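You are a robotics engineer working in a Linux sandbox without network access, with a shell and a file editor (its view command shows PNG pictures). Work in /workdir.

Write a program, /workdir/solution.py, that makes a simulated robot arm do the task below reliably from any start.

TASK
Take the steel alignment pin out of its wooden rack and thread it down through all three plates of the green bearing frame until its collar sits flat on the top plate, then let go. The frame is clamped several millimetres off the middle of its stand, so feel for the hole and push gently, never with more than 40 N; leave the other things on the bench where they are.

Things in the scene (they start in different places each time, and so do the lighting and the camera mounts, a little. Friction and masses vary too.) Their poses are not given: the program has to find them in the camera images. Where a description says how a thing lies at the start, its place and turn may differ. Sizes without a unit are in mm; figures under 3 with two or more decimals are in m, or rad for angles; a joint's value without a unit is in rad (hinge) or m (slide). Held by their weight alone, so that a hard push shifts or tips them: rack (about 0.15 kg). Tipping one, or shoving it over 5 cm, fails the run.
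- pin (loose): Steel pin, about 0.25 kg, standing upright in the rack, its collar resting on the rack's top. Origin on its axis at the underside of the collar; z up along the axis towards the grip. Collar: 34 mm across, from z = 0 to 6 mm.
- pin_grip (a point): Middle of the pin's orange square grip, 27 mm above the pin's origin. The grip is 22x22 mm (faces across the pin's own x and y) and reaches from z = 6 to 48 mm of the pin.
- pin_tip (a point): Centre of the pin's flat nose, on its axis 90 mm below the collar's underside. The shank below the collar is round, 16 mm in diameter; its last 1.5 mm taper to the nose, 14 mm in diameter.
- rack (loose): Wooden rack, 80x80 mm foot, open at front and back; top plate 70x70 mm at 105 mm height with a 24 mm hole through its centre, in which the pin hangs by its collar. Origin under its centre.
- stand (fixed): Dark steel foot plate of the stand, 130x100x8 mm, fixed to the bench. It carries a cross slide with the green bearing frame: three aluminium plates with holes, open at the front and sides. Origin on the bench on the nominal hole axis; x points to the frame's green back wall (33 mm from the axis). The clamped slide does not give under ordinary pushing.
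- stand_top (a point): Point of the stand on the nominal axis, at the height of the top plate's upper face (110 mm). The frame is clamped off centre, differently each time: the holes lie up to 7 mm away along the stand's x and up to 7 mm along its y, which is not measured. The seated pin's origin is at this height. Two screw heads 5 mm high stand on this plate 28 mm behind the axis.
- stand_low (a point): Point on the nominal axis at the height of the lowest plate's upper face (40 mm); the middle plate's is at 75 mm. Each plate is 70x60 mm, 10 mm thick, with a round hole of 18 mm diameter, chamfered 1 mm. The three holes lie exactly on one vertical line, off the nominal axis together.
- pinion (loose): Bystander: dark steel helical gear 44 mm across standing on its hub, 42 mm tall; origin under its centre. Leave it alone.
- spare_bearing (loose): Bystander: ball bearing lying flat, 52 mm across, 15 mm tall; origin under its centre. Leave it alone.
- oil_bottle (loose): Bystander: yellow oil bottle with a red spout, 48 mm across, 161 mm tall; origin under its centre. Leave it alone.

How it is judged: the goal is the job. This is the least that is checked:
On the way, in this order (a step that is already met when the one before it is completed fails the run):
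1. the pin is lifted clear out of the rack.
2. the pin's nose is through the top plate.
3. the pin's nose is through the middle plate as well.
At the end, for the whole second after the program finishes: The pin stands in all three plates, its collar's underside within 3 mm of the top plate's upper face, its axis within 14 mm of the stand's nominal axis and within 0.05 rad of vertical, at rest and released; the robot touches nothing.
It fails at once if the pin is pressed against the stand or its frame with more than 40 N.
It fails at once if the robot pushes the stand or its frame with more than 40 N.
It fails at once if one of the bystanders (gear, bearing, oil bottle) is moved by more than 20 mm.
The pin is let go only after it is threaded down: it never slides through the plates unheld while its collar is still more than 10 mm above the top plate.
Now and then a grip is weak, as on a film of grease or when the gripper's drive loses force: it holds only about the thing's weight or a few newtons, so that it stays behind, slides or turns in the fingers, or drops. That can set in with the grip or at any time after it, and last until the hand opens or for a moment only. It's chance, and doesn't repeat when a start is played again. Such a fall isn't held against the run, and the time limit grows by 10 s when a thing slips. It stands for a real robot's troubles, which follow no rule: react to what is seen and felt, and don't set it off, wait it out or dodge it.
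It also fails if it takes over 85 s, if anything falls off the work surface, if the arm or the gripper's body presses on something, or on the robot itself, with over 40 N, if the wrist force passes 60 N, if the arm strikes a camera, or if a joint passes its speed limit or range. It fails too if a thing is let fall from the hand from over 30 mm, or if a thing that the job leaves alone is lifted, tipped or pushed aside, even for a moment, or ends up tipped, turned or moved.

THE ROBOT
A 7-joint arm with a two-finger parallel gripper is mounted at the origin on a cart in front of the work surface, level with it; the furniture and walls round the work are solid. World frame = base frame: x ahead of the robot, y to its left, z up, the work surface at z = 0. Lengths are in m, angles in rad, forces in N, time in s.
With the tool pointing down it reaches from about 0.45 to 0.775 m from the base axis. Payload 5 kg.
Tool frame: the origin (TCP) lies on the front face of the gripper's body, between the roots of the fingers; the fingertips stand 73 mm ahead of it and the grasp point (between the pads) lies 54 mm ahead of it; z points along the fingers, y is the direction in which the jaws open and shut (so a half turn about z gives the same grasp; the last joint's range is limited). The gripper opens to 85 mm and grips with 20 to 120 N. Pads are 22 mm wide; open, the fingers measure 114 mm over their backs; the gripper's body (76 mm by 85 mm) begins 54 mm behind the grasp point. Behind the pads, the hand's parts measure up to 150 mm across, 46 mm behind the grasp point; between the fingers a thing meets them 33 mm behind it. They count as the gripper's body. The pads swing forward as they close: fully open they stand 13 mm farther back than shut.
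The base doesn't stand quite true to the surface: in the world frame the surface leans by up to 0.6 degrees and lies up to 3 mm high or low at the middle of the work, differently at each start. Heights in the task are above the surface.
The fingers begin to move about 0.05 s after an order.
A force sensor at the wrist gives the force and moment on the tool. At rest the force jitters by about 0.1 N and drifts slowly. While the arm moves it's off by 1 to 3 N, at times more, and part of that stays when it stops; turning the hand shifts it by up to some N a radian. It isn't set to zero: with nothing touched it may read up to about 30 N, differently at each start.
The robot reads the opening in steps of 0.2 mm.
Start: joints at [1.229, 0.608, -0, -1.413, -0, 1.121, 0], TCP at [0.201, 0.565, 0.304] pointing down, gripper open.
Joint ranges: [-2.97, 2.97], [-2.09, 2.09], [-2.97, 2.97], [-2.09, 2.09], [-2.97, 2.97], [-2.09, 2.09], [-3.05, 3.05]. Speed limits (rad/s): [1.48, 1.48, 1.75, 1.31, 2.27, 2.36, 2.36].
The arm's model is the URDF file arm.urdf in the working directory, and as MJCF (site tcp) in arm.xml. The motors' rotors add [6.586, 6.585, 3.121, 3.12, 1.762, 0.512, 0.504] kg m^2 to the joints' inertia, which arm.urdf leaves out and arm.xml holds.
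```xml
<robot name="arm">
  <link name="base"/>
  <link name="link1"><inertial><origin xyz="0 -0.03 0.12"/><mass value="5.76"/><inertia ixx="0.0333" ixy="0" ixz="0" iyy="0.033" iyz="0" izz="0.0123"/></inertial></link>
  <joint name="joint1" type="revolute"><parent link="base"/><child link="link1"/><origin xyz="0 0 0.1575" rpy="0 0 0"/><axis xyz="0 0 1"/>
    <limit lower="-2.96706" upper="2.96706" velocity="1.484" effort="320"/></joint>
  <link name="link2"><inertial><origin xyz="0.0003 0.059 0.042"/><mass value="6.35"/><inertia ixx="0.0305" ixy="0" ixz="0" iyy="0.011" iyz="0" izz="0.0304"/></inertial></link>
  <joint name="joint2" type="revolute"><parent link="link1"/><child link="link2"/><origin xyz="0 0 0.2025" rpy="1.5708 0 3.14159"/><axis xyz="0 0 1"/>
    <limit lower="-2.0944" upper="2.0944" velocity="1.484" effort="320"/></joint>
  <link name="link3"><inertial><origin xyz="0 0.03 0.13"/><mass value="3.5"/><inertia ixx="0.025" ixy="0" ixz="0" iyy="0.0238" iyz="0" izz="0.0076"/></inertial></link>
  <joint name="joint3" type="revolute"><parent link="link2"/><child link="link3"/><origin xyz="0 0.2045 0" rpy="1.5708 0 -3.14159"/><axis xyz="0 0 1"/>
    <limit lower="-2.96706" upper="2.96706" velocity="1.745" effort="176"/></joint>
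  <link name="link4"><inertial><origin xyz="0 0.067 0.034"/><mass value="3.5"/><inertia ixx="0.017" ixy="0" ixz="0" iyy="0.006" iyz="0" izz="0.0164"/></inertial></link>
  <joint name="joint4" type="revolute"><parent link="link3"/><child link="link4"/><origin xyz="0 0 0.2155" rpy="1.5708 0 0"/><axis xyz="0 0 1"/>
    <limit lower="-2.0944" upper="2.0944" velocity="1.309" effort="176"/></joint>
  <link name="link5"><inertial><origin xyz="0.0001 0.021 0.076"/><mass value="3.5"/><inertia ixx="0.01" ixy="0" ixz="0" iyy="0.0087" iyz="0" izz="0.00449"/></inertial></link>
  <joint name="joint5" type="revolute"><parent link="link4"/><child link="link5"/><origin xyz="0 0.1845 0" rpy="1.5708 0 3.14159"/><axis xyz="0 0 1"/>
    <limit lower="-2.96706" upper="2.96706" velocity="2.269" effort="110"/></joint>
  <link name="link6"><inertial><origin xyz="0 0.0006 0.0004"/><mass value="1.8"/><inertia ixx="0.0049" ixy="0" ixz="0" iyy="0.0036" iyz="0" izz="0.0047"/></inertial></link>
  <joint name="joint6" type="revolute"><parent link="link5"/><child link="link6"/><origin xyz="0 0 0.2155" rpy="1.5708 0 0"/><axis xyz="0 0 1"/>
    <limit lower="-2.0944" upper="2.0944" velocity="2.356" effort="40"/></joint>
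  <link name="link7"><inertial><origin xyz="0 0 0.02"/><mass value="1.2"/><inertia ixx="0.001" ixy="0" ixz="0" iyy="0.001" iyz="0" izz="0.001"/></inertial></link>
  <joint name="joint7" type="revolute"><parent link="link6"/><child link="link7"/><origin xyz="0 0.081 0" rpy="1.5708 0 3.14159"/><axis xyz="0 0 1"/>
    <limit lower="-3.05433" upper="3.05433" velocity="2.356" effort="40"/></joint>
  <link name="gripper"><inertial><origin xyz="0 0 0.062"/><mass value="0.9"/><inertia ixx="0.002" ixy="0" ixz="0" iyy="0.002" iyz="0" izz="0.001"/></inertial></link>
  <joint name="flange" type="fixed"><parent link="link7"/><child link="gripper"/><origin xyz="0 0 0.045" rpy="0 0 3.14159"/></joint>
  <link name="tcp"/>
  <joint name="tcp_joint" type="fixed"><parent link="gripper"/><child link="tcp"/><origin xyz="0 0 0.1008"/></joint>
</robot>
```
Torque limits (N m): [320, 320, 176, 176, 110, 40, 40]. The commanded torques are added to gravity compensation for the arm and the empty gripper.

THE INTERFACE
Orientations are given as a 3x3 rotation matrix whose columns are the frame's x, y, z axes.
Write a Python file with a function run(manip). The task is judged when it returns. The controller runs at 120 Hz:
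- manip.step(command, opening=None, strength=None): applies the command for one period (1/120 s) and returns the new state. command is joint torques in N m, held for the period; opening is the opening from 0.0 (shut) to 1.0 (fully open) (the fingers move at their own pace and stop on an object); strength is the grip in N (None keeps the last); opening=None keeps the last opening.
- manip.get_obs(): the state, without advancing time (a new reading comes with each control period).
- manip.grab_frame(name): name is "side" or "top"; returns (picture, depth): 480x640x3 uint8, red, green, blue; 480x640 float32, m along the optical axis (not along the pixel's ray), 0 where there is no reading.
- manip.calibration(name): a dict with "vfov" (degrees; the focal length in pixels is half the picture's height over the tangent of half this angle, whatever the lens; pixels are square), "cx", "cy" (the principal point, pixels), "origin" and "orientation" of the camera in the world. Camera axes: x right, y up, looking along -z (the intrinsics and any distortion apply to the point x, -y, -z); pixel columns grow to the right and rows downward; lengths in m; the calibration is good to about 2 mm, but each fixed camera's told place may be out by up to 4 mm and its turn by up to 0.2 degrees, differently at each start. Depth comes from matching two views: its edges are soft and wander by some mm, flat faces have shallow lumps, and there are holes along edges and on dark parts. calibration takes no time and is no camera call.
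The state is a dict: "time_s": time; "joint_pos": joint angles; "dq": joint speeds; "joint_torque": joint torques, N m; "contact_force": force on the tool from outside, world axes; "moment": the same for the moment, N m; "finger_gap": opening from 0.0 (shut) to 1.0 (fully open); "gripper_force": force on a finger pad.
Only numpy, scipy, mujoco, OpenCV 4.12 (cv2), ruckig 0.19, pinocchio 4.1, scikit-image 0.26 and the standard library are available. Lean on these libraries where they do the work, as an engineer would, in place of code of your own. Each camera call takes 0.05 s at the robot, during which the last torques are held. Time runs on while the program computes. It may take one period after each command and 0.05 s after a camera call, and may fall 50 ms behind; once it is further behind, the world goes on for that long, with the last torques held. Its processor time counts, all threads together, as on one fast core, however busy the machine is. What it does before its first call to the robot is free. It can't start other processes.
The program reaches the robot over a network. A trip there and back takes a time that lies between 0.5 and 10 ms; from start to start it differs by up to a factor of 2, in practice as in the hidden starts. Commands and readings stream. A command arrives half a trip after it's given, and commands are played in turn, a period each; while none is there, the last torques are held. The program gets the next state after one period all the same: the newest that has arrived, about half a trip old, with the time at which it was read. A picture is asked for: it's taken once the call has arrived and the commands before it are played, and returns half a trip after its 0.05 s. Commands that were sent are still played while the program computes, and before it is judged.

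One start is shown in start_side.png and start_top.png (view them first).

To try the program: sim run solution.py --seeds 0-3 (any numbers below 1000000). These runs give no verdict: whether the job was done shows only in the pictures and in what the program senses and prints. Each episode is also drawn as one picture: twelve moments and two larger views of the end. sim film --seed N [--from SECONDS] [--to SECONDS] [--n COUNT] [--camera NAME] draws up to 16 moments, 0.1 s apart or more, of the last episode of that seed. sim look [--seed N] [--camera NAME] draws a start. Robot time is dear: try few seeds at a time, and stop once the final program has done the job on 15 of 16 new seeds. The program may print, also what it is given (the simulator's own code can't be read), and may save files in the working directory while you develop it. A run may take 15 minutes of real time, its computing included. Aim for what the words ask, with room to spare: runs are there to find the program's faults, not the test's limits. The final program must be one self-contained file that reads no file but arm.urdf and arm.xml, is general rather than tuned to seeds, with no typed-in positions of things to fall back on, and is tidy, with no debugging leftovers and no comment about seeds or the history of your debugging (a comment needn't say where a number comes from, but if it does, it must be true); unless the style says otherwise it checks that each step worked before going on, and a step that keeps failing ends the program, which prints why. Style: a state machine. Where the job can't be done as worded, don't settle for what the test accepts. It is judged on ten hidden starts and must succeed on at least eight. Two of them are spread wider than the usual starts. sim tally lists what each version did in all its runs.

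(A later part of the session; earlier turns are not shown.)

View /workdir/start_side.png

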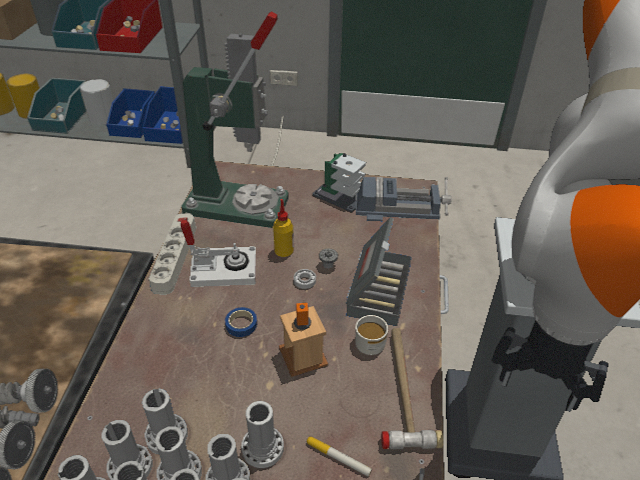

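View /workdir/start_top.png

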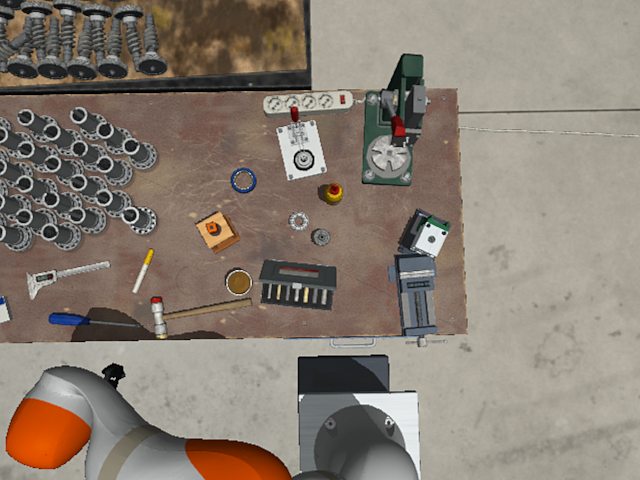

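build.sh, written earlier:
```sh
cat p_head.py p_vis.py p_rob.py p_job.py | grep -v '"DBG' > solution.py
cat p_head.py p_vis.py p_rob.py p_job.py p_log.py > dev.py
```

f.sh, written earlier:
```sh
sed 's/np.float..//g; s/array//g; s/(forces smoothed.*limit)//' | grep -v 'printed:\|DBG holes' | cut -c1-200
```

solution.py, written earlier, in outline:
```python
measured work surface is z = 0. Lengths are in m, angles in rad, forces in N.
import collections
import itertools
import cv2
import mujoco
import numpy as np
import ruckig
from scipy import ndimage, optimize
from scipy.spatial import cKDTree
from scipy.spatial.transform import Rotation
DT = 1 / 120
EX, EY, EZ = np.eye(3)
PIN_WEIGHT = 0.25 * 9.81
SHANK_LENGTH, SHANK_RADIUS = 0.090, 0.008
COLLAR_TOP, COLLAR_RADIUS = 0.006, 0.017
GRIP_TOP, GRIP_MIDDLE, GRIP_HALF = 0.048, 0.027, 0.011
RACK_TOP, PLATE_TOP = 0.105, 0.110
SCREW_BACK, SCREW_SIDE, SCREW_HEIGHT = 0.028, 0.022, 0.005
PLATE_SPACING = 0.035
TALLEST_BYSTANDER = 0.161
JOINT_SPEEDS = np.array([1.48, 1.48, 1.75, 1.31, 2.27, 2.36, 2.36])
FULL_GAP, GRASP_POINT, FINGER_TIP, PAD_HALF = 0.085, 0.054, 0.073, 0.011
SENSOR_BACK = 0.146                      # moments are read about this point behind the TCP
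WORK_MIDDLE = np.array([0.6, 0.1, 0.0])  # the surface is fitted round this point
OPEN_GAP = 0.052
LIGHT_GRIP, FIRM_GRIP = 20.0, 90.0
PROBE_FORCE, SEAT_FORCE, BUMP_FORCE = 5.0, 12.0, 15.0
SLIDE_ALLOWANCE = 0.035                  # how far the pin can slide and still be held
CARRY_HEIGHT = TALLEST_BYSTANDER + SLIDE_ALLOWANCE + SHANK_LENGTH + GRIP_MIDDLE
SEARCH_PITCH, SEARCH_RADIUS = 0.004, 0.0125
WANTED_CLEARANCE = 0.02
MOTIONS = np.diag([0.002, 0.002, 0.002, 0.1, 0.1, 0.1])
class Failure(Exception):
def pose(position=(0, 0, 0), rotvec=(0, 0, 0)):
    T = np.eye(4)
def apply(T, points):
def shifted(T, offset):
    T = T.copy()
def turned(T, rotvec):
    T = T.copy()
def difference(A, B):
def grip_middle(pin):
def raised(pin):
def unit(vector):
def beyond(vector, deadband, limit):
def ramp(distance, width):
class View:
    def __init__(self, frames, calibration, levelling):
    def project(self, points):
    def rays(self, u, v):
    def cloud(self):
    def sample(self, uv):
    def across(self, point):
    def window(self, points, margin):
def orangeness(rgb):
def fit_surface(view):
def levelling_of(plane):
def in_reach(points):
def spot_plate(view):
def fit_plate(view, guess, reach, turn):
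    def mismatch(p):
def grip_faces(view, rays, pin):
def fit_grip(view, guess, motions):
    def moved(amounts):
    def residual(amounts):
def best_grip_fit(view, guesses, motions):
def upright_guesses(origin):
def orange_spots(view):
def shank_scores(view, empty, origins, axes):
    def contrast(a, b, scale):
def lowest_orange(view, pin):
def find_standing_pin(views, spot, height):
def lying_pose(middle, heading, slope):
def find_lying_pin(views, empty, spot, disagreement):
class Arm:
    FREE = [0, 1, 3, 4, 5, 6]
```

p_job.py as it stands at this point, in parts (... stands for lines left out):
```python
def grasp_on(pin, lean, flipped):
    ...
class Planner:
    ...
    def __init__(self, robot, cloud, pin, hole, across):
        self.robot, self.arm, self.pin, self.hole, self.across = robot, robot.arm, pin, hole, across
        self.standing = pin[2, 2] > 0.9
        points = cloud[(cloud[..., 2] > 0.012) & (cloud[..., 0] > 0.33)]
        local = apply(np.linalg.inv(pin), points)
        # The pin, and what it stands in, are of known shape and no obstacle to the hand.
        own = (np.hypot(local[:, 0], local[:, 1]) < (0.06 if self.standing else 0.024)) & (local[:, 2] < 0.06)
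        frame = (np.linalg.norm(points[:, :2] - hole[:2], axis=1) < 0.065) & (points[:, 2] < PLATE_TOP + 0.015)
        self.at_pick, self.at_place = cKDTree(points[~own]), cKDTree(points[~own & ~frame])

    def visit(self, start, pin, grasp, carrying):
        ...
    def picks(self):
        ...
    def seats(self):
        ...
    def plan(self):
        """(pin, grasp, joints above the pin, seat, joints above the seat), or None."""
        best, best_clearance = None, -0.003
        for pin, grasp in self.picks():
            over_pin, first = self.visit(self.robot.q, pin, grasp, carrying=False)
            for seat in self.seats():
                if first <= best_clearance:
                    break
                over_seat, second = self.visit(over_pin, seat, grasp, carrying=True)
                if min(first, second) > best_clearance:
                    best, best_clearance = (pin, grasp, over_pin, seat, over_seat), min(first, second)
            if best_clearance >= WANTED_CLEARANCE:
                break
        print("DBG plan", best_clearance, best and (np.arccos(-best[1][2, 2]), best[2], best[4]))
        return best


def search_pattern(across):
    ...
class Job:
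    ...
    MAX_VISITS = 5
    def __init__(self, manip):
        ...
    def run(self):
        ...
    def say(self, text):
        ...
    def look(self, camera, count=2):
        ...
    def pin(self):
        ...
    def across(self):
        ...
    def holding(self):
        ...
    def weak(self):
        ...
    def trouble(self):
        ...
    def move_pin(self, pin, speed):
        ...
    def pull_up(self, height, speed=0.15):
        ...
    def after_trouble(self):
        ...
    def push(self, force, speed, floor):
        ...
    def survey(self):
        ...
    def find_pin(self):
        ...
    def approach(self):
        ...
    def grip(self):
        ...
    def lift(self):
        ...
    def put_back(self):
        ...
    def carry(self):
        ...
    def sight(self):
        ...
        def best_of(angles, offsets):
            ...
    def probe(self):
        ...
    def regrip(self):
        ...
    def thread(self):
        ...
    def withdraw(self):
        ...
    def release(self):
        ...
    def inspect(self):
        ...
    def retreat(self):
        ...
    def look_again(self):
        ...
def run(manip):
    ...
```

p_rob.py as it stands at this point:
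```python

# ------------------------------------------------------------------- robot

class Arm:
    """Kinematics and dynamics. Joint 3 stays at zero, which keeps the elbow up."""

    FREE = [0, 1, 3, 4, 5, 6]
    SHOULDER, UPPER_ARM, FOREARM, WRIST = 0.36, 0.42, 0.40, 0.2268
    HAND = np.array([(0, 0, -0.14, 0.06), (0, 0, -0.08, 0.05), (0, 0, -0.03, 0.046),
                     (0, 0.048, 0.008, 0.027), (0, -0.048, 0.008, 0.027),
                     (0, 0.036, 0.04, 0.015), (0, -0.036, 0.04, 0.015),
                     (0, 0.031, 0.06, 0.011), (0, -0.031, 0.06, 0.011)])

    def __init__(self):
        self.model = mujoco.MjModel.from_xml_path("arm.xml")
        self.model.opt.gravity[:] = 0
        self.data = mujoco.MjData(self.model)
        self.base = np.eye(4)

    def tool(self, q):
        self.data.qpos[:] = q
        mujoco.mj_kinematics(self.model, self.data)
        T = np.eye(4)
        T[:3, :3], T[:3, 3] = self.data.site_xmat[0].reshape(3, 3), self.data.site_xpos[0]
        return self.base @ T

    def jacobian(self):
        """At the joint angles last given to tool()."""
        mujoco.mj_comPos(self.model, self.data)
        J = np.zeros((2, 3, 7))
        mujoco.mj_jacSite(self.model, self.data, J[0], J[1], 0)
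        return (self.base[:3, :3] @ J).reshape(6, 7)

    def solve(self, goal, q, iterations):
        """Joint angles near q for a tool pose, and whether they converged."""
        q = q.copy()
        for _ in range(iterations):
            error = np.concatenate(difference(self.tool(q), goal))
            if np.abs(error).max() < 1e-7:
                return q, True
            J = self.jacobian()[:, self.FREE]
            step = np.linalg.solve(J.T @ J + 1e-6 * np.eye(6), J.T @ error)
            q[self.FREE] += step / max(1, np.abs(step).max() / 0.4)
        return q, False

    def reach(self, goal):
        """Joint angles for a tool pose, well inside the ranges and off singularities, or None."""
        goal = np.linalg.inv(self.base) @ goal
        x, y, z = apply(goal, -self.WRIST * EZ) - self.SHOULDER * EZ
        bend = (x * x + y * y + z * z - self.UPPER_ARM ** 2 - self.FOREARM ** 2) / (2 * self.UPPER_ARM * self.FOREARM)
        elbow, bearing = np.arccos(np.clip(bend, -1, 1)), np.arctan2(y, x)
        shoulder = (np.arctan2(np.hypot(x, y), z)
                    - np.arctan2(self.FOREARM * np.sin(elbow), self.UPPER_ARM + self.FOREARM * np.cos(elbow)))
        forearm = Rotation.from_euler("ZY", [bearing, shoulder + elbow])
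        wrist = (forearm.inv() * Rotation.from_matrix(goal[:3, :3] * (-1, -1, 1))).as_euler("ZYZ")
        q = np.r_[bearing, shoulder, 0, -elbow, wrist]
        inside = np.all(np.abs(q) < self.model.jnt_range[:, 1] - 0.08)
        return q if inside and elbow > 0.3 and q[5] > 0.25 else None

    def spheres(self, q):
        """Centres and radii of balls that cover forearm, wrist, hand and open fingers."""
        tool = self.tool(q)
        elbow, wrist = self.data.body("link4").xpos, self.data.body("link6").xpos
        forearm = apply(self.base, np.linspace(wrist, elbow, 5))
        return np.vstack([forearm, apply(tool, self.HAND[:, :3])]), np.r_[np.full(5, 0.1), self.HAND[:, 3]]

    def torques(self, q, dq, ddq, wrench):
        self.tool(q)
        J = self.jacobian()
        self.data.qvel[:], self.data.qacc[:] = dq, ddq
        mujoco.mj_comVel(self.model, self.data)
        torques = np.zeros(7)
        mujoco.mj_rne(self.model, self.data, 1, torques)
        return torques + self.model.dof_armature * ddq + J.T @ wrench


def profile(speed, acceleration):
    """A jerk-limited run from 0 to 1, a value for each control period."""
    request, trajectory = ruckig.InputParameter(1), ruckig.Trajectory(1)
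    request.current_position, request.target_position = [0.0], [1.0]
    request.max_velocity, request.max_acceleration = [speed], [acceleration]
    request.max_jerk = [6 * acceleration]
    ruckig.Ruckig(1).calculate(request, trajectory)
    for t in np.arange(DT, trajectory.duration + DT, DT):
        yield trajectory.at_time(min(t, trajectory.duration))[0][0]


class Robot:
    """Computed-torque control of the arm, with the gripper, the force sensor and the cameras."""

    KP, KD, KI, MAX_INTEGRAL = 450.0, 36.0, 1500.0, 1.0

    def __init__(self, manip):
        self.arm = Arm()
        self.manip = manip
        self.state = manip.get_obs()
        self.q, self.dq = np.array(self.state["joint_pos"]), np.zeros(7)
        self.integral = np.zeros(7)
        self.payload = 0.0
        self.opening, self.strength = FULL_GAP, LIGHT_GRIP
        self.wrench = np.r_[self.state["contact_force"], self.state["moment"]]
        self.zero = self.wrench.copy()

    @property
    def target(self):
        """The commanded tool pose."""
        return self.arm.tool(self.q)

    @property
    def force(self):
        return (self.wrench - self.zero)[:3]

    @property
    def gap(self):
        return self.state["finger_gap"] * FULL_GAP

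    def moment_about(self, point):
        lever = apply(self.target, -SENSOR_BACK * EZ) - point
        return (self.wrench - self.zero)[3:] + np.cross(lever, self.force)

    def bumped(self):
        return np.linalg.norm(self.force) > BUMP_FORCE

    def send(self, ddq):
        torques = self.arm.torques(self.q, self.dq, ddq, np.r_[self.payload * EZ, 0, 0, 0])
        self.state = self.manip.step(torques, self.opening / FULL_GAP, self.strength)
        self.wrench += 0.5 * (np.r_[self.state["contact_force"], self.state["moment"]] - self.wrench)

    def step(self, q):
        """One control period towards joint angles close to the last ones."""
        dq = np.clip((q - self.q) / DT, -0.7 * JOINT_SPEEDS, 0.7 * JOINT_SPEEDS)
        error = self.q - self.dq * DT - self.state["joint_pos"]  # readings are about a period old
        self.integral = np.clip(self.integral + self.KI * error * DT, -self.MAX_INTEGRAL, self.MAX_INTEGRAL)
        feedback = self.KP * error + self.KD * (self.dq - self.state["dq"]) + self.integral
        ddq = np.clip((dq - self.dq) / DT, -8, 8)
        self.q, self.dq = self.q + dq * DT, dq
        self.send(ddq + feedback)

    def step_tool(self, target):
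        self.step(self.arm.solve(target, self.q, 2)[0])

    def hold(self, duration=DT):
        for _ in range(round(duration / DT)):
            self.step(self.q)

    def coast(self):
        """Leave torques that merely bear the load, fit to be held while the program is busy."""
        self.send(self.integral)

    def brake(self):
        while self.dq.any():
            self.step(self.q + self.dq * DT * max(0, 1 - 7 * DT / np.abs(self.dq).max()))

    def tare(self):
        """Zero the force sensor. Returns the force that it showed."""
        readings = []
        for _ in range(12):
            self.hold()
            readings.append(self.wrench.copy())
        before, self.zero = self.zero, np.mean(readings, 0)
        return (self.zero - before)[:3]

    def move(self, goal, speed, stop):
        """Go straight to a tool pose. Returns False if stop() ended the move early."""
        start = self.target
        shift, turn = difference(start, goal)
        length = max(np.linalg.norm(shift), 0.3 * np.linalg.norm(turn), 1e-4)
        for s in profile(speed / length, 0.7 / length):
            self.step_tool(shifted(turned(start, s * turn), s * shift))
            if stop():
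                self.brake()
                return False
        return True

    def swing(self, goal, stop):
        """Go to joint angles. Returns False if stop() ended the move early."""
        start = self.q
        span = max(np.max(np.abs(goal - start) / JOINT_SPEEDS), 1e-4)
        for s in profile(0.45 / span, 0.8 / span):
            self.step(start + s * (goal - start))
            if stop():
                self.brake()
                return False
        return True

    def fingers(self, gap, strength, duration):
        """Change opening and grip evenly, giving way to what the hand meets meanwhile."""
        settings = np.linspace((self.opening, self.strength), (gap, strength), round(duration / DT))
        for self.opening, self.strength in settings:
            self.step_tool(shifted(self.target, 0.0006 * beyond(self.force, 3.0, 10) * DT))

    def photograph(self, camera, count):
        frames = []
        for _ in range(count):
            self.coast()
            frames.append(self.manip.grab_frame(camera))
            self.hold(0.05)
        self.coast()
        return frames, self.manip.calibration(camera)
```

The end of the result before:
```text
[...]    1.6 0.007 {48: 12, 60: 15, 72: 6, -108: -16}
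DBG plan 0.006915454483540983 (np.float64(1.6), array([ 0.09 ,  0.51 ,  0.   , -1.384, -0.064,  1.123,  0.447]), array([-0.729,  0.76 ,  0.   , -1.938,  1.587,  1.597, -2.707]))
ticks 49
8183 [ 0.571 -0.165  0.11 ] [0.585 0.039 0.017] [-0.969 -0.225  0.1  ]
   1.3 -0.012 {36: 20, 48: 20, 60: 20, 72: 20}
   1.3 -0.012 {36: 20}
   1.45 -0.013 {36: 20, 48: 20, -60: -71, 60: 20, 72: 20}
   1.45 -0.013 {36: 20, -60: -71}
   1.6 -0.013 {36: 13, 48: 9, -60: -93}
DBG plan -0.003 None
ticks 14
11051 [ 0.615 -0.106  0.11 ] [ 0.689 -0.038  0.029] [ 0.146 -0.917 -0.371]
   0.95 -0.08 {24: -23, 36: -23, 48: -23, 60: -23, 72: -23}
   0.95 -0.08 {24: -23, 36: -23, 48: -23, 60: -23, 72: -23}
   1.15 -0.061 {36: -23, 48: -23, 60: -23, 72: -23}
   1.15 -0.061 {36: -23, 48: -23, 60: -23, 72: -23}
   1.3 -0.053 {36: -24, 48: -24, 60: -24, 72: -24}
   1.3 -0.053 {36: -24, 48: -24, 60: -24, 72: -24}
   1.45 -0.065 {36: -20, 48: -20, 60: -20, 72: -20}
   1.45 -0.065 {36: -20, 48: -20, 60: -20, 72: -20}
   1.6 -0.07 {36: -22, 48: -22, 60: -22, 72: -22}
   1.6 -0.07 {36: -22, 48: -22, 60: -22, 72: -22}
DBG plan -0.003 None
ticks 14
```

```bash
cd /workdir; python3 - <<'E'
s=open('p_job.py').read()
s=s.replace("        self.at_pick, self.at_place =","        frame &= self.standing  # a fallen pin is held from the side, with the hand beside the frame\n        self.at_pick, self.at_place =")
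open('p_job.py','w').write(s)
E
sh build.sh
r(){ (cat dev.py p_inj.py; echo "STATE,DELAY,LENGTH,OPEN=$1") > inj.py; sim run inj.py --seeds $2 | sh f.sh | grep -v 'DBG spot.*None'; }
r "'carry',0.65,0.25,25" 12; r "'lift',0.5,0.05,25" 15; r "'probe',3.0,0.45,23" 6; r "'thread',2,0.3,24" 16
```

```text
seed 12: ran (57.75 s, 1.02 s of it while the program computed)
  peaks : {'wrist_N': 9.7, 'joint_speed': 0.45}
      0.0 s  survey
      0.7 s  find_pin
    DBG spot [0.6079 0.2953 0.1497] (([0.6084, 0.2962, 0.105 ]), ([0., 0., 1.]))
    DBG plan 0.02 ((0.09999999999999945), ([ 0.493 ,  0.6874,  0.    , -1.1003, -0.0916,  1.2918,  0.9643]), ([-0.1793,  0.3511,  0.    , -1.6165,  0.0168,  1.0678, -0.1868]))
      0.9 s  approach
      5.4 s  grip
    DBG grip 0.020731440281030442 [-0.6074 -1.5964  3.8372] 87.69415855407715
      6.7 s  lift
    DBG lift 0.006 0.0 [ 0.0655 -0.1261 -2.6456] 87.93951272964478
      8.8 s  carry
     10.0 s  the pin has slipped out of the fingers
     10.0 s  retreat
     12.6 s  look_again
     13.5 s  find_pin
    DBG spot [ 0.5854 -0.0164  0.0319] (([0.5856, 0.0115, 0.017 ]), ([ 0.0076, -0.995 ,  0.0998]))
    DBG plan 0.00790355884816421 ((1.45), ([-0.0271,  0.5032,  0.    , -1.391 ,  0.0174,  1.241 ,  1.5304]), ([-0.7188,  0.6578,  0.    , -1.952 ,  1.5231,  1.4603, -2.6145]))
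     14.6 s  approach
     20.4 s  grip
    DBG grip 0.020731440281030442 [-0.0834 -0.3224  4.2045] 87.40571198053658
     21.7 s  lift
    DBG lift 0.006 0.0 [ 0.0381 -0.0104 -3.1246] 87.41715411655605
     24.3 s  carry
     29.1 s  sight
    DBG sight 0.8250511 -0.002100000000000003 ((0.836619), (-0.024999999999999346), (-0.0036000000000000025)) 0.0004616751726813757
     29.5 s  probe
    DBG touch [ 0. -0.  0.] [ 0.     -0.      0.0833] [-0.1379 -0.7526  4.9511]
    DBG touch [-0.0003  0.004   0.    ] [-0.0003  0.004   0.0833] [-0.5838 -0.2942  4.8285]
    DBG touch [ 0.0003 -0.004   0.    ] [ 0.0003 -0.004   0.0832] [-0.0284 -0.6895  4.9366]
    DBG touch [-0.0036  0.0018  0.    ] [-0.0036  0.0018  0.0833] [-0.1079 -0.5819  4.8659]
    DBG touch [ 0.0033  0.0022 -0.    ] [0.0033 0.0022 0.0833] [-0.1058 -0.7118  4.981 ]
    DBG touch [-0.0033 -0.0022  0.    ] [-0.0033 -0.0023  0.0832] [-0.236  -0.7258  5.1001]
    DBG touch [ 0.0036 -0.0018  0.    ] [ 0.0035 -0.0018  0.0833] [-0.8332 -0.5179  5.0734]
    DBG touch [-0.0005  0.008   0.    ] [-0.0005  0.008   0.0834] [-0.1902 -0.1083  4.9757]
     45.4 s  thread
    DBG seat [ 0.0006 -0.0086 -0.0084] [0. 0. 1.] [ 1.064  -0.6485 11.8651] [-0.0477 -0.0926  0.0792]
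     53.3 s  release
     55.5 s  inspect
    DBG inspect [0.0001 0.     0.0013] 0.0891757835478019
     55.7 s  done: the pin is seated and released
    key 35161
seed 12 drawn, picture: /workdir/pics/film_24_12.png
1 run
seed 15: ran (34.83 s, 0.38 s of it while the program computed)
  peaks : {'wrist_N': 11.21, 'joint_speed': 0.45}
      0.0 s  survey
      0.7 s  find_pin
    DBG spot [0.5853 0.2443 0.1443] (([0.5866, 0.2388, 0.105 ]), ([0., 0., 1.]))
    DBG plan 0.02 ((0.09999999999999834), ([ 0.3998,  0.5677,  0.    , -1.3086, -0.0428,  1.1755,  0.5168]), ([-0.1009,  0.4742,  0.    , -1.4608,  0.0208,  1.1093, -0.1089]))
      0.9 s  approach
      5.5 s  grip
    DBG grip 0.02088969555035129 [-0.4904 -1.2808  3.5144] 87.77115941047668
      6.8 s  lift
    DBG lift 0.006 0.023999999999999987 [ 0.2296 -0.2497 -2.6445] 65.37665605545044
      7.9 s  the grip is weak
      7.9 s  put_back
     11.5 s  grip
    DBG grip 0.02088969555035129 [-0.7086 -0.9499  3.4414] 87.73307204246521
     12.8 s  lift
    DBG lift 0.006 0.0 [-0.1361 -0.0546 -2.6614] 87.934091091156
     14.9 s  carry
     16.6 s  sight
    DBG sight 0.9212687 0.0014999999999999961 ((0.9269853), (-0.024999999999999346), (-0.0006000000000000033)) -0.0014590157819363496
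     16.9 s  probe
    DBG touch [ 0. -0.  0.] [-0.     -0.      0.0901] [-0.3414  0.0258  5.2097]
    DBG touch [-0.0004  0.004   0.    ] [-0.0004  0.004   0.0901] [-0.0629  0.0552  5.4162]
     23.4 s  thread
    DBG seat [ 0.0001 -0.0039  0.0004] [0. 0. 1.] [ 1.2079 -0.1673 12.6702] [-0.0563  0.0978  0.0001]
     30.6 s  release
     32.8 s  inspect
    DBG inspect [-0.0014 -0.0002  0.0008] 0.04681098044673723
     33.0 s  done: the pin is seated and released
    key 77913
seed 15 drawn, picture: /workdir/pics/film_25_15.png
1 run
seed 6: ran (29.39 s, 0.38 s of it while the program computed)
  peaks : {'wrist_N': 11.6, 'joint_speed': 0.45}
      0.0 s  survey
      0.7 s  find_pin
    DBG spot [0.6079 0.2753 0.1525] (([0.6094, 0.2803, 0.105 ]), ([0., 0., 1.]))
    DBG plan 0.02 ((0.09999999999999945), ([ 0.4284,  0.6517,  0.    , -1.15  ,  0.0031,  1.2422,  0.0004]), ([-0.0493,  0.3164,  0.    , -1.6578,  0.0075,  1.071 , -0.0525]))
      0.9 s  approach
      5.5 s  grip
    DBG grip 0.020731440281030442 [-0.7183 -0.9407  3.5261] 87.8696858882904
      6.8 s  lift
    DBG lift 0.006 0.0 [ 0.1168  0.1194 -2.3487] 87.94171214103699
      8.9 s  carry
     10.7 s  sight
    DBG sight 0.8865357 0.0008999999999999963 ((0.8896893), (-0.009999999999999329), (-3.469446951953614e-18)) -0.0003033568074623559
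     11.0 s  probe
    DBG touch [ 0. -0.  0.] [-0.     -0.      0.0888] [-0.4301 -0.1007  4.9347]
    DBG touch [-0.0003  0.004   0.    ] [-0.0003  0.004   0.0888] [-0.2397  0.0964  4.8825]
     17.9 s  thread
    DBG seat [-0.0003 -0.0036 -0.0009] [0. 0. 1.] [ 0.9861 -0.0012 12.8248] [-0.0088  0.1821  0.013 ]
     25.1 s  release
     27.4 s  inspect
    DBG inspect [-0.0008 -0.0001  0.0014] 0.032063230311425314
     27.6 s  done: the pin is seated and released
    key 78807
seed 6 drawn, picture: /workdir/pics/film_26_6.png
1 run
seed 16: ran (25.87 s, 0.47 s of it while the program computed)
  peaks : {'wrist_N': 4.66, 'joint_speed': 0.45}
      0.0 s  survey
      0.7 s  find_pin
    DBG spot [0.6163 0.2336 0.1495] (([0.6204, 0.2344, 0.105 ]), ([0., 0., 1.]))
    DBG plan 0.02 ((0.09999999999999945), ([ 0.3786,  0.6402,  0.    , -1.1761, -0.038 ,  1.2345,  0.3317]), ([-0.2745,  0.4189,  0.    , -1.5143,  0.0237,  1.1127, -0.2843]))
      0.9 s  approach
      5.5 s  grip
    DBG grip 0.02088969555035129 [-0.7261  1.2531  4.2289] 87.75666832923889
      6.8 s  lift
    DBG lift 0.006 0.0 [ 0.2599 -0.0456 -2.9654] 87.95257329940796
      9.0 s  carry
     10.9 s  sight
    DBG sight 0.6700222 -0.001800000000000003 ((0.6738193), (0.010000000000000689), (-0.0009000000000000032)) 0.002165990314888495
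     11.2 s  probe
    DBG touch [ 0. -0.  0.] [ 0.     -0.      0.0893] [-0.2893  0.2208  4.9555]
     16.3 s  thread
     18.7 s  the pin has slipped out of the fingers
     18.7 s  retreat
     22.9 s  look_again
     23.8 s  find_pin
     23.8 s  inspect
    DBG inspect [0.0005 0.     0.0007] 0.068497218185724
     24.1 s  done: the pin is seated and released
    key 94204
seed 16 drawn, picture: /workdir/pics/film_27_16.png
1 run
```

View /workdir/pics/film_24_12.png

```bash
cd /workdir; sed -n '/^# -* planning/,$p' solution.py
```

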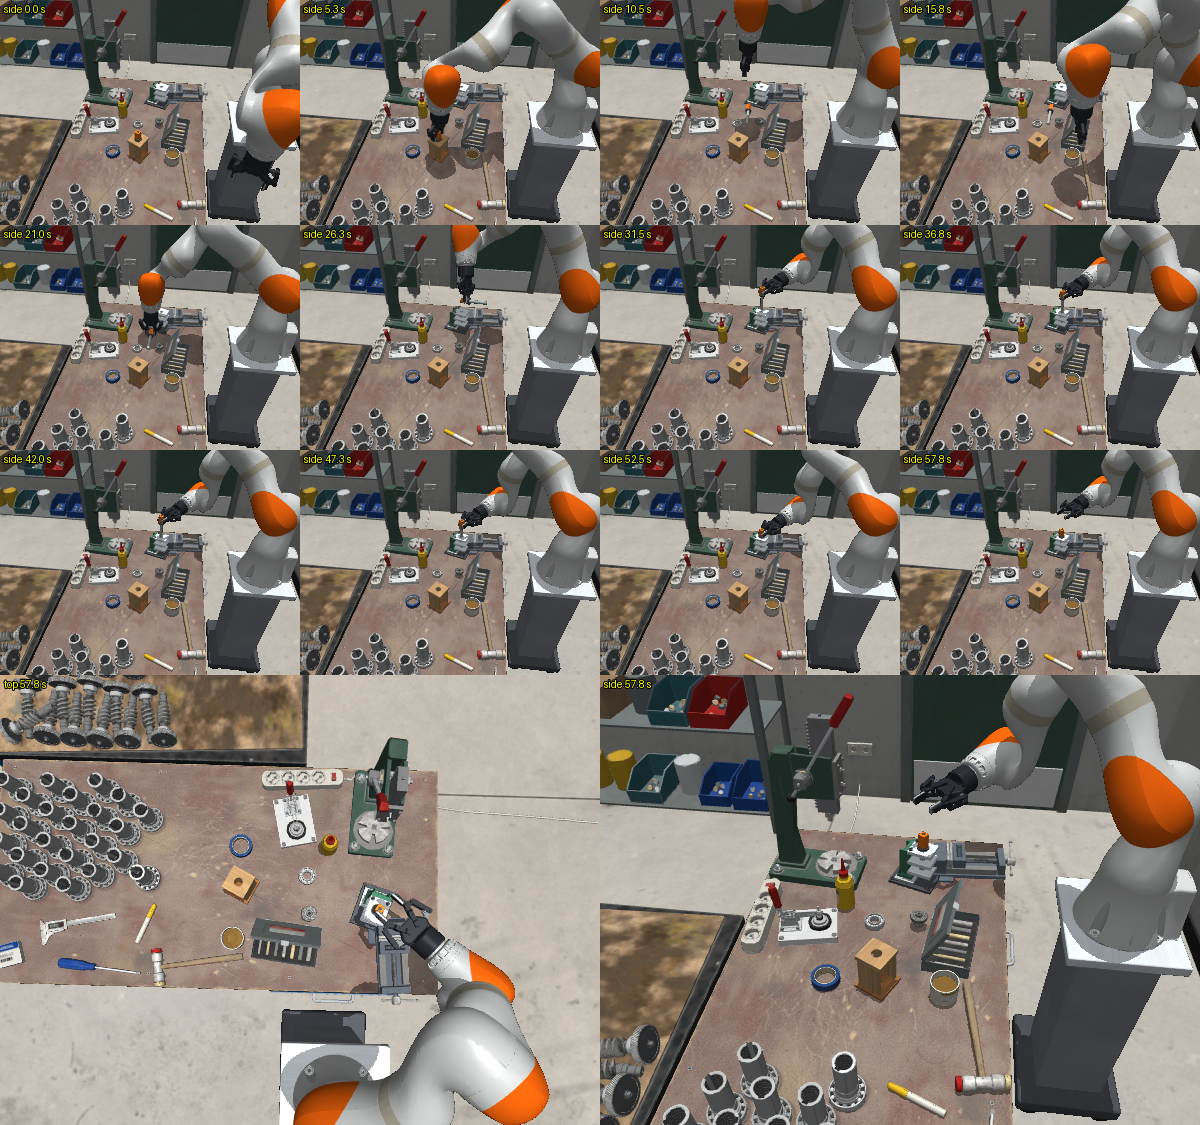

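```text
# ---------------------------------------------------------------- planning

def grasp_on(pin, lean, flipped):
    """The tool's pose in the pin's frame: jaws along its y, the hand leaning towards its -x."""
    pad_reach = (FINGER_TIP - GRASP_POINT) * np.cos(lean) + PAD_HALF * np.sin(lean)
    tool = (pin @ pose((COLLAR_TOP + 0.005 + pad_reach) * EZ, -lean * EY)
            @ pose(GRASP_POINT * EZ, np.pi * (EX if flipped else EY)))
    lowest = apply(tool, [(PAD_HALF, 0, FINGER_TIP), (-PAD_HALF, 0, FINGER_TIP)])[:, 2].min()
    return np.linalg.inv(pin) @ shifted(tool, max(0, 0.004 - lowest) * EZ)


class Planner:
    """Chooses how to hold the pin so that the arm reaches both places and keeps clear of things."""

    def __init__(self, robot, cloud, pin, hole, across):
        self.robot, self.arm, self.pin, self.hole, self.across = robot, robot.arm, pin, hole, across
        self.standing = pin[2, 2] > 0.9
        points = cloud[(cloud[..., 2] > 0.012) & (cloud[..., 0] > 0.33)]
        local = apply(np.linalg.inv(pin), points)
        # The pin, and what it stands in, are of known shape and no obstacle to the hand.
        own = (np.hypot(local[:, 0], local[:, 1]) < (0.06 if self.standing else 0.024)) & (local[:, 2] < 0.06)
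        frame = (np.linalg.norm(points[:, :2] - hole[:2], axis=1) < 0.065) & (points[:, 2] < PLATE_TOP + 0.015)
        frame &= self.standing  # a fallen pin is held from the side, with the hand beside the frame
        self.at_pick, self.at_place = cKDTree(points[~own]), cKDTree(points[~own & ~frame])

    def visit(self, start, pin, grasp, carrying):
        """Joint angles above a pin pose, and the clearance on the way there and down."""
        self.robot.hold()
        high, low = self.arm.reach(raised(pin) @ grasp), self.arm.reach(pin @ grasp)
        if high is None or low is None or np.abs(high - low).max() > 1.3:
            return None, -np.inf
        swing = np.linspace(start, high, 10)
        nose = apply(np.linalg.inv(grasp), -SHANK_LENGTH * EZ)
        if carrying and min(apply(self.arm.tool(q), nose)[2] for q in swing) < TALLEST_BYSTANDER + 0.02:
            return None, -np.inf
        path = np.vstack([swing, np.linspace(high, low, 8)])
        centres, radii = map(np.concatenate, zip(*map(self.arm.spheres, path)))
        obstacles = self.at_place if carrying else self.at_pick
        distances, _ = obstacles.query(centres, distance_upper_bound=radii.max() + WANTED_CLEARANCE)
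        return high, min(np.min(distances - radii), WANTED_CLEARANCE)

    def picks(self):
        """Pin poses (its faces are alike) with grasps, the most wanted first."""
        if self.standing:
            faces = [self.pin @ pose(rotvec=k * np.pi / 2 * EZ) for k in range(4)]
            faces.sort(key=lambda face: -face[0, 0])
            leans = (0.1, 0.25, 0.4)
        else:
            faces, leans = [self.pin], (0.75, 0.95, 0.6, 1.15, 1.3, 1.45, 1.6)
        for lean, face in itertools.product(leans, faces[:2]):
            for flipped in (True, False):
                yield face, grasp_on(face, lean, flipped)

    def seats(self):
        """Seated pin poses in which the side camera can see a turn between the jaws."""
        seats = (pose(self.hole, yaw * EZ) for yaw in sorted(np.radians(np.arange(-180, 180, 12)), key=abs))
        return [seat for seat in seats if abs(seat[:3, 0] @ self.across) > 0.35]

    def plan(self):
        """(pin, grasp, joints above the pin, seat, joints above the seat), or None."""
        best, best_clearance = None, -0.003
        for pin, grasp in self.picks():
            over_pin, first = self.visit(self.robot.q, pin, grasp, carrying=False)
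            for seat in self.seats():
                if first <= best_clearance:
                    break
                over_seat, second = self.visit(over_pin, seat, grasp, carrying=True)
                if min(first, second) > best_clearance:
                    best, best_clearance = (pin, grasp, over_pin, seat, over_seat), min(first, second)
            if best_clearance >= WANTED_CLEARANCE:
                break
        return best


def search_pattern(across):
    """Offsets to feel at: a hexagonal grid, tried first along the side camera's line of sight."""
    along = np.cross(EZ, across)
    grid = [SEARCH_PITCH * ((i + j / 2) * along + j * np.sqrt(0.75) * across)
            for i in range(-6, 7) for j in range(-4, 5)]
    grid = [offset for offset in grid if np.linalg.norm(offset) < SEARCH_RADIUS]
    return sorted(grid, key=lambda offset: np.hypot(offset @ along, 2 * offset @ across))


# ----------------------------------------------------------- state machine

class Job:
    """Each state is a method that does one step, checks it and returns the next state."""

    MAX_VISITS = 5

    def __init__(self, manip):
        self.robot = Robot(manip)
        self.lookout = self.robot.q.copy()  # from here the arm hides nothing on the bench
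        self.levelling = {}                 # for each camera, from its world to the bench frame
        self.first_views = self.views = None
        self.holes = {}                     # the top plate's hole, as each camera sees it
        self.hole = None                    # their mean
        self.pick = self.seat = None        # pin poses: where it is taken, where it goes
        self.over_pick = self.over_seat = None
        self.grasp = None                   # the tool's pose in the pin's frame

    def run(self):
        state, visits = self.survey, collections.Counter()
        try:
            while state:
                name = state.__name__
                self.say(name)
                visits[name] += 1
                if visits[name] > self.MAX_VISITS:
                    raise Failure(f"'{name}' was tried {self.MAX_VISITS} times without success")
                state = state()
            self.say("done: the pin is seated and released")
        except Failure as failure:
            self.say(f"giving up: {failure}")
        self.robot.hold(0.3)
        self.robot.coast()

    # Helpers.

    def say(self, text):
        print(f"{self.robot.state['time_s']:5.1f} s  {text}")

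    def look(self, camera, count=2):
        return View(*self.robot.photograph(camera, count), self.levelling[camera])

    @property
    def pin(self):
        """Where the held pin is believed to be."""
        return self.robot.target @ np.linalg.inv(self.grasp)

    @property
    def across(self):
        return self.views["side"].across(self.hole)

    def holding(self):
        return 0.016 < self.robot.gap < 0.034

    def weak(self):
        return self.robot.state["gripper_force"] < FIRM_GRIP / 2

    def trouble(self):
        return self.robot.bumped() or not self.holding()

    def move_pin(self, pin, speed):
        return self.robot.move(pin @ self.grasp, speed, self.trouble)

    def pull_up(self, height, speed=0.15):
        """Raise the hand, which may start out pressing down; stop if something holds it back."""
        robot = self.robot
        if not robot.move(shifted(robot.target, height * EZ), speed, lambda: robot.force[2] < -25):
            raise Failure("the hand is caught on something")

    def after_trouble(self):
        if self.holding():
            self.robot.hold(0.3)
        if self.holding():
            raise Failure("the pin or the hand ran into something")
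        self.say("the pin has slipped out of the fingers")
        return self.retreat

    def push(self, force, speed, floor):
        """Lower the pin, yielding sideways, until it bears the force or its origin is down at floor.

        Returns True if it came to bear.
        """
        robot = self.robot
        trail = collections.deque(maxlen=24)
        rate = 0.0
        for _ in range(round(12 / DT)):
            pin = self.pin
            if pin[2, 3] < floor or not self.holding():
                return False
            trail.append(pin[:3, 3])
            at_rest = len(trail) == trail.maxlen and np.linalg.norm(trail[-1] - trail[0]) < 0.00012
            if (at_rest and robot.force[2] > 0.7 * force) or np.linalg.norm(robot.force) > 25:
                return True
            # Full speed while free; once the pin bears, the speed follows the missing force.
            wanted = speed if robot.force[2] < 0.4 * force else 0.0007 * (force - robot.force[2])
            rate = min(wanted, rate + 0.1 * DT)
            velocity = 0.001 * beyond(robot.force * (1, 1, 0), 0.6, 8) - rate * EZ
            target = shifted(robot.target, velocity * DT)
            if pin[2, 3] - SHANK_LENGTH < PLATE_TOP - PLATE_SPACING:
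                # Two plates set the pin's direction: turn with them, about a point between them.
                pivot = np.r_[pin[:2, 3], PLATE_TOP - PLATE_SPACING / 2]
                spin = 0.08 * beyond(robot.moment_about(pivot) * (1, 1, 0), 0.25, 0.6)
                target = pose(pivot, spin * DT) @ pose(-pivot) @ target
            robot.step_tool(target)
        return True

    # States.

    def survey(self):
        """Measure the work surface and find the hole in the top plate."""
        self.views, planes = {}, []
        for camera in ("top", "side"):
            shot = self.robot.photograph(camera, 3)
            planes.append(fit_surface(View(*shot, np.eye(4))))
            self.levelling[camera] = levelling_of(planes[-1])
            self.views[camera] = View(*shot, self.levelling[camera])
        self.first_views = self.views
        self.robot.arm.base = levelling_of(np.mean(planes, 0))
        guess = spot_plate(self.views["top"])
        plate, match = (None, 0) if guess is None else fit_plate(self.views["top"], guess, 0.009, 0.48)
        if match < 0.7:
            self.say("the bearing frame is not to be seen")
            return self.survey
        self.holes = {"top": np.r_[plate[:2], PLATE_TOP]}
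        plate, match = fit_plate(self.views["side"], plate, 0.015, 0)
        if match > 0.7:
            self.holes["side"] = np.r_[plate[:2], PLATE_TOP]
        self.hole = np.mean(list(self.holes.values()), 0)
        return self.find_pin

    def find_pin(self):
        """Find the pin, standing or fallen, and plan how to take it to the frame."""
        top, pin = self.views["top"], None
        for spot in sorted(orange_spots(top), key=lambda spot: -spot[2]):
            in_frame = np.linalg.norm((spot - self.hole)[:2]) < 0.015
            if abs(spot[2] - RACK_TOP - GRIP_TOP) < 0.02:
                pin = find_standing_pin(self.views, spot, PLATE_TOP if in_frame else RACK_TOP)
                if pin is not None and in_frame:
                    return self.inspect
            elif spot[2] < 0.045 and self.views is not self.first_views:
                pin = find_lying_pin(self.views, self.first_views, spot, 2 * (self.hole - self.holes["top"]))
            if pin is not None:
                break
        else:
            self.say("the pin is not to be seen, standing or lying")
            return self.look_again
        plan = Planner(self.robot, top.cloud(), pin, self.hole, self.across).plan()
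        if plan is None:
            raise Failure("the pin cannot be reached and taken to the frame without touching other things")
        self.pick, self.grasp, self.over_pick, self.seat, self.over_seat = plan
        return self.approach

    def approach(self):
        """Bring the open fingers down round the grip."""
        robot = self.robot
        robot.opening = OPEN_GAP
        robot.tare()
        if not robot.swing(self.over_pick, lambda: np.linalg.norm(robot.force) > 2 * BUMP_FORCE):
            raise Failure("the hand ran into something on its way to the pin")
        robot.tare()
        goal = self.pick @ self.grasp
        if robot.move(shifted(goal, 0.05 * EZ), 0.2, robot.bumped):
            robot.tare()
            if robot.move(goal, 0.05, lambda: np.linalg.norm(robot.force) > 6):
                return self.grip
        self.say("the fingers met something on the way down")
        return self.retreat

    def grip(self):
        """Close lightly, so that the pin can centre itself, then firmly."""
        robot = self.robot
        robot.tare()
        robot.fingers(0.012, LIGHT_GRIP, 0.8)
        robot.fingers(0.0, FIRM_GRIP, 0.4)
        if not self.holding():
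            self.say("the fingers did not close on the grip")
            robot.fingers(OPEN_GAP, LIGHT_GRIP, 0.5)
            return self.retreat
        if self.weak():
            self.say("the grip is weak")
            return self.put_back
        return self.lift

    def lift(self):
        """Lift a little, check that the pin comes along firmly, then lift it clear."""
        robot, standing = self.robot, self.pick[2, 2] > 0.9
        before = lowest_orange(self.look("side", 1), self.pin)
        robot.payload = PIN_WEIGHT
        if not self.move_pin(shifted(self.pick, (0.06 if standing else 0.015) * EZ), 0.12):
            return self.after_trouble()
        slide = before - lowest_orange(self.look("side", 1), self.pin)
        if (standing and slide > 0.005) or self.weak():
            self.say("the grip is weak")
            return self.put_back
        if not self.move_pin(raised(self.pick), 0.2):
            return self.after_trouble()
        return self.carry

    def put_back(self):
        """Set the pin down where it was and open, to take a new grip."""
        robot = self.robot
        robot.tare()
        self.push(PROBE_FORCE, 0.02, self.pick[2, 3] + 0.001)
        robot.payload = 0.0
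        if not self.holding():
            return self.after_trouble()
        robot.fingers(OPEN_GAP, LIGHT_GRIP, 0.6)
        return self.grip if robot.move(self.pick @ self.grasp, 0.05, robot.bumped) else self.retreat

    def carry(self):
        """Take the pin over the other things to above the frame."""
        robot = self.robot
        robot.tare()
        if not robot.swing(self.over_seat,
                           lambda: not self.holding() or np.linalg.norm(robot.force) > 2 * BUMP_FORCE):
            return self.after_trouble()
        robot.tare()
        return self.sight

    def sight(self):
        """See how the shank really hangs; set it upright and in line with the hole."""
        robot = self.robot
        view, pin, tool = self.look("side"), self.pin, robot.target
        pivot, jaws = apply(tool, GRASP_POINT * EZ), tool[:3, 1]

        def best_of(angles, offsets):
            angles, offsets = (grid.ravel() for grid in np.meshgrid(angles, offsets))
            turns = Rotation.from_rotvec(angles[:, None] * jaws)
            origins = pivot + turns.apply(pin[:3, 3] - pivot) + offsets[:, None] * self.across
            scores = shank_scores(view, self.first_views["side"], origins, turns.apply(pin[:3, 2]))
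            robot.hold(0.03)
            return max(zip(scores, angles, offsets))

        offsets = np.arange(-0.012, 0.0121, 0.0003)
        score, angle, offset = best_of([0.0], offsets)
        _, rough, _ = best_of(np.arange(-0.7, 0.7, 0.02), offsets[::4])
        free = best_of(rough + np.arange(-0.03, 0.031, 0.005), offsets)
        if abs(free[1]) > 0.02 and free[0] > 1.1 * score:
            score, angle, offset = free
        if score < 0.12:
            self.say("the shank does not stand out from what is behind it; going by feel alone")
            return self.probe
        offset = offset + (self.hole - self.holes["side"]) @ self.across if "side" in self.holes else 0
        seen = pose(pivot + offset * self.across, angle * jaws) @ pose(-pivot) @ pin
        self.grasp = np.linalg.inv(seen) @ tool
        if abs(angle) < 0.06:
            return self.probe
        self.say(f"the pin has turned by {angle:.2f} rad between the fingers")
        if robot.arm.reach(self.seat @ self.grasp) is None:
            raise Failure("the arm cannot hold the turned pin upright over the frame")
        return self.sight if self.move_pin(raised(self.seat), 0.1) else self.after_trouble()

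    def probe(self):
        """Touch the top plate at one place after another until the nose sinks into the hole."""
        robot = self.robot
        on_plate = PLATE_TOP + SHANK_LENGTH
        height = on_plate + SLIDE_ALLOWANCE
        for offset in search_pattern(self.across):
            if not self.move_pin(shifted(self.seat, offset + (height - PLATE_TOP) * EZ), 0.12):
                return self.withdraw
            robot.tare()
            # A weak grip lets the pin ride up until its collar meets the fingers: go deeper than that.
            if not self.push(PROBE_FORCE, 0.018, on_plate - 0.016):
                return self.thread if self.holding() else self.after_trouble()
            self.pull_up(0.003)
            if robot.tare()[2] > 0.5 * PIN_WEIGHT:
                self.say("the pin stays behind on the plate")
                return self.regrip
            height = self.pin[2, 3]
        self.say("the hole was not found")
        return self.withdraw

    def regrip(self):
        """Renew the grip while the plate bears the pin, opening too briefly for it to topple."""
        robot = self.robot
        robot.opening = robot.gap + 0.008
        robot.hold(0.1)
        robot.opening = 0.0
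        robot.fingers(0.0, FIRM_GRIP, 0.4)
        return self.withdraw

    def thread(self):
        """Push the pin down through the plates until the collar bears on the top one."""
        robot = self.robot
        bears = self.push(SEAT_FORCE, 0.012, PLATE_TOP - 0.016)
        if not self.holding():
            return self.after_trouble()
        if not bears:
            raise Failure("the pin went down without meeting the frame")
        if self.pin[2, 3] > PLATE_TOP + SLIDE_ALLOWANCE or np.linalg.norm(robot.force[:2]) > SEAT_FORCE / 2:
            self.say("the pin sticks before the collar is down")
            return self.withdraw
        return self.release

    def withdraw(self):
        """Draw the pin up clear of the frame for a new look at it."""
        if not self.holding():
            return self.after_trouble()
        self.pull_up(CARRY_HEIGHT - grip_middle(self.pin)[2], 0.06)
        self.robot.tare()
        return self.sight if self.holding() else self.after_trouble()

    def release(self):
        """Ease off, open, and rise clear of the pin."""
        robot = self.robot
        robot.payload = 0.0
        robot.fingers(0.015, LIGHT_GRIP, 0.4)
        robot.fingers(OPEN_GAP, LIGHT_GRIP, 0.5)
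        robot.hold(0.15)
        if robot.gap < OPEN_GAP - 0.008:
            raise Failure("the fingers do not open")
        self.pull_up(0.12)
        return self.inspect

    def inspect(self):
        """See that the pin stands in the frame with its collar down."""
        view = self.look("side")
        seat = self.holes.get("side", self.hole)
        motions = np.vstack([np.r_[0.002 * self.across, 0, 0, 0], MOTIONS[[2, 5]]])
        pin, misfit = best_grip_fit(view, upright_guesses(seat), motions)
        if misfit < 0.4 and np.linalg.norm(pin[:3, 3] - seat) < (0.005 if "side" in self.holes else 0.012):
            return None
        self.say("the pin is not seen seated")
        return self.retreat

    def retreat(self):
        """Take the empty hand up and out of the cameras' way."""
        robot = self.robot
        robot.payload = 0.0
        robot.tare()
        self.pull_up(max(0, CARRY_HEIGHT - apply(robot.target, GRASP_POINT * EZ)[2]), 0.2)
        robot.opening, robot.strength = OPEN_GAP, LIGHT_GRIP
        if not robot.swing(self.lookout, lambda: np.linalg.norm(robot.force) > 2 * BUMP_FORCE):
            raise Failure("the hand ran into something on its way back")
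        return self.look_again

    def look_again(self):
        self.robot.hold(0.2)
        self.views = {camera: self.look(camera, 3) for camera in self.levelling}
        return self.find_pin


def run(manip):
    Job(manip).run()
```

```bash
cd /workdir; python3 - <<'E'
s=open('p_job.py').read()
def rep(a,b):
    global s
    assert a in s,a
    s=s.replace(a,b)
rep('''        if self.pin[2, 3] > PLATE_TOP + SLIDE_ALLOWANCE or np.linalg.norm(robot.force[:2]) > SEAT_FORCE / 2:
''','''        if np.linalg.norm(robot.force) < 0.6 * SEAT_FORCE:
            return self.thread
        height = self.pin[2, 3]
        if height > PLATE_TOP + 0.006:
            # Either the pin sticks, or it has slid down in the fingers: the grip's lower edge tells.
            believed = pose(np.r_[self.holes.get("side", self.hole)[:2], height])
            height += lowest_orange(self.look("side", 1), believed) - COLLAR_TOP
            print("DBG collar", height)
        if height > PLATE_TOP + 0.008 or np.linalg.norm(robot.force[:2]) > SEAT_FORCE / 2:
''')
rep('''        Returns True if it came to bear.
''','''        Returns True if something held it up, False if it reached the floor or was lost.
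''')
rep('''            elif spot[2] < 0.045''','''            elif abs(spot[2] - PLATE_TOP - SHANK_LENGTH - GRIP_TOP) < 0.03:
                pin = find_standing_pin(self.views, spot, PLATE_TOP + SHANK_LENGTH)
            elif spot[2] < 0.045''')
rep("leans = (0.1, 0.25, 0.4)","leans = (0.1, 0.25, 0.4, 0.55, 0.7)")
rep('''        best, best_clearance = None, -0.003
''','''        best, to_beat = None, -0.003  # the balls are a little larger than what they cover
''')
rep("if first <= best_clearance","if first <= to_beat")
rep('''> best_clearance:
                    best, best_clearance = (pin, grasp, over_pin, seat, over_seat), min(first, second)
            if best_clearance >=''','''> to_beat:
                    best, to_beat = (pin, grasp, over_pin, seat, over_seat), min(first, second) + 0.003
            if to_beat >=''')
rep('"DBG plan", best_clearance','"DBG plan", to_beat-.003')
rep("self.over_pick, lambda: np.linalg.norm(robot.force) > 2 * BUMP_FORCE","self.over_pick, robot.struck")
rep("self.lookout, lambda: np.linalg.norm(robot.force) > 2 * BUMP_FORCE","self.lookout, robot.struck")
rep('''self.over_seat,
                           lambda: not self.holding() or np.linalg.norm(robot.force) > 2 * BUMP_FORCE''',"self.over_seat, lambda: robot.struck() or not self.holding()")
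rep('''    def look_again(self):
''','''    def look_again(self):
        """Take new views of the bench."""
''')
open('p_job.py','w').write(s)
s=open('p_rob.py').read()
rep('''    def send(''','''    def struck(self):
        """Like bumped(), with room for the sensor's error in quick moves."""
        return np.linalg.norm(self.force) > BUMP_FORCE + 10

    def send(''')
rep('''        bend = (x * x + y * y + z * z - self.UPPER_ARM ** 2 - self.FOREARM ** 2) / (2 * self.UPPER_ARM * self.FOREARM)
''','''        upper, fore = self.UPPER_ARM, self.FOREARM
        bend = (x * x + y * y + z * z - upper ** 2 - fore ** 2) / (2 * upper * fore)
''')
rep('''(np.arctan2(np.hypot(x, y), z)
                    - np.arctan2(self.FOREARM * np.sin(elbow), self.UPPER_ARM + self.FOREARM * np.cos(elbow)))''','''np.arctan2(np.hypot(x, y), z) - np.arctan2(fore * np.sin(elbow), upper + fore * np.cos(elbow))''')
open('p_rob.py','w').write(s)
E
sh build.sh
cat > t4.py <<'E'
from solution import *
import pickle,glob
from multiprocessing import Pool
def one(fn):
    rng=np.random.default_rng(len(fn)+int(fn[6:-4]));d=pickle.load(open(fn,'rb'));F={n:[f for m,i,f in d['F'] if m==n][:3] for n in d['cal']};out=[]
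    for k in range(9):
        g=np.ones(3) if k==0 else rng.uniform(.9,1.1,3)*rng.uniform(.55,1.3)
        V={n:View([(np.clip(a*g,0,255),b) for a,b in F[n]],d['cal'][n],d['lev'][n]) for n in F}
        if 'balance' in dir(View): [v.balance() for v in V.values()]
        s=spot_plate(V['top']);p,m=(None,0) if s is None else fit_plate(V['top'],s,.009,.48)
        pins=[find_standing_pin(V,x,.105) for x in orange_spots(V['top']) if abs(x[2]-.153)<.02];pins=[x for x in pins if x is not None]
        if m<.7 or len(pins)!=1: out.append((fn,g.round(2),'FAIL',round(m,2),len(pins)));continue
        if k==0:p0,T0=p,pins[0]
        dp,w=difference(T0,pins[0]);w=(w[2]+np.pi/4)%(np.pi/2)-np.pi/4
        if np.linalg.norm(dp)>.0015 or abs(w)>.1 or np.linalg.norm((p-p0)[:2])>.001:out.append((fn,g.round(2),dp.round(4),round(w,2)))
    return out
fs=glob.glob('data/l*.pkl');print(len(fs)*9,'cases')
for o in Pool(4).map(one,fs):
    for x in o:print(x)
E
OMP_NUM_THREADS=1 python3 t4.py
cat > t5.py <<'E'
from solution import *
import pickle,time
d=pickle.load(open('data/l48873.pkl','rb'));v=View([f for m,i,f in d['F'] if m=='top'][:3],d['cal']['top'],d['lev']['top']);C=v.cloud()
C[(C[...,0]>.505)&(C[...,0]<.69)&(abs(C[...,1]-.1)<.33)&(C[...,2]<.2)]=0
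class R:
    def hold(s,*a): s.n+=1
rng=np.random.default_rng(0);res=collections.Counter()
for i in range(150):
    r=R();r.n=0;r.arm=Arm();r.q=d['L'][0][2]
    pin=pose([rng.uniform(.52,.68),rng.uniform(.12,.43),.105],rng.uniform(0,2)*EZ);h=np.array([rng.uniform(.49,.67),rng.uniform(-.22,.1),.11])
    t=time.process_time();p=Planner(r,C,pin,h,-EX).plan()
    res[p and round(float(np.arccos(-p[1][2,2])),2)]+=1
    if p is None or r.n>350:print(pin[:2,3],h,r.n,p is None,(time.process_time()-t)/r.n)
print(res)
E
OMP_NUM_THREADS=1 python3 t5.py
```

```text
153 cases
('data/l78807.pkl', array([0.54, 0.63, 0.59]), 'FAIL', np.float64(0.93), 0)
('data/l78807.pkl', array([1.  , 1.08, 0.95]), 'FAIL', np.float64(0.95), 2)
('data/l48873.pkl', array([1.21, 1.36, 1.3 ]), 'FAIL', np.float64(0.97), 0)
('data/l48873.pkl', array([1.36, 1.35, 1.35]), 'FAIL', np.float64(0.96), 0)
('data/l8183.pkl', array([0.58, 0.69, 0.6 ]), 'FAIL', 0, 1)
('data/l77913.pkl', array([0.59, 0.68, 0.56]), 'FAIL', np.float64(0.94), 0)
('data/l77913.pkl', array([1.02, 1.06, 1.16]), 'FAIL', np.float64(0.96), 0)
('data/l77913.pkl', array([0.68, 0.73, 0.65]), 'FAIL', np.float64(0.95), 0)
('data/l24115.pkl', array([1.02, 1.12, 1.13]), 'FAIL', np.float64(0.95), 0)
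('data/l24115.pkl', array([0.9 , 1.02, 1.03]), 'FAIL', np.float64(0.95), 0)
('data/l24115.pkl', array([1.08, 1.22, 1.3 ]), 'FAIL', np.float64(0.95), 0)
Counter({0.1: 110, 0.25: 29, 0.4: 11})
```

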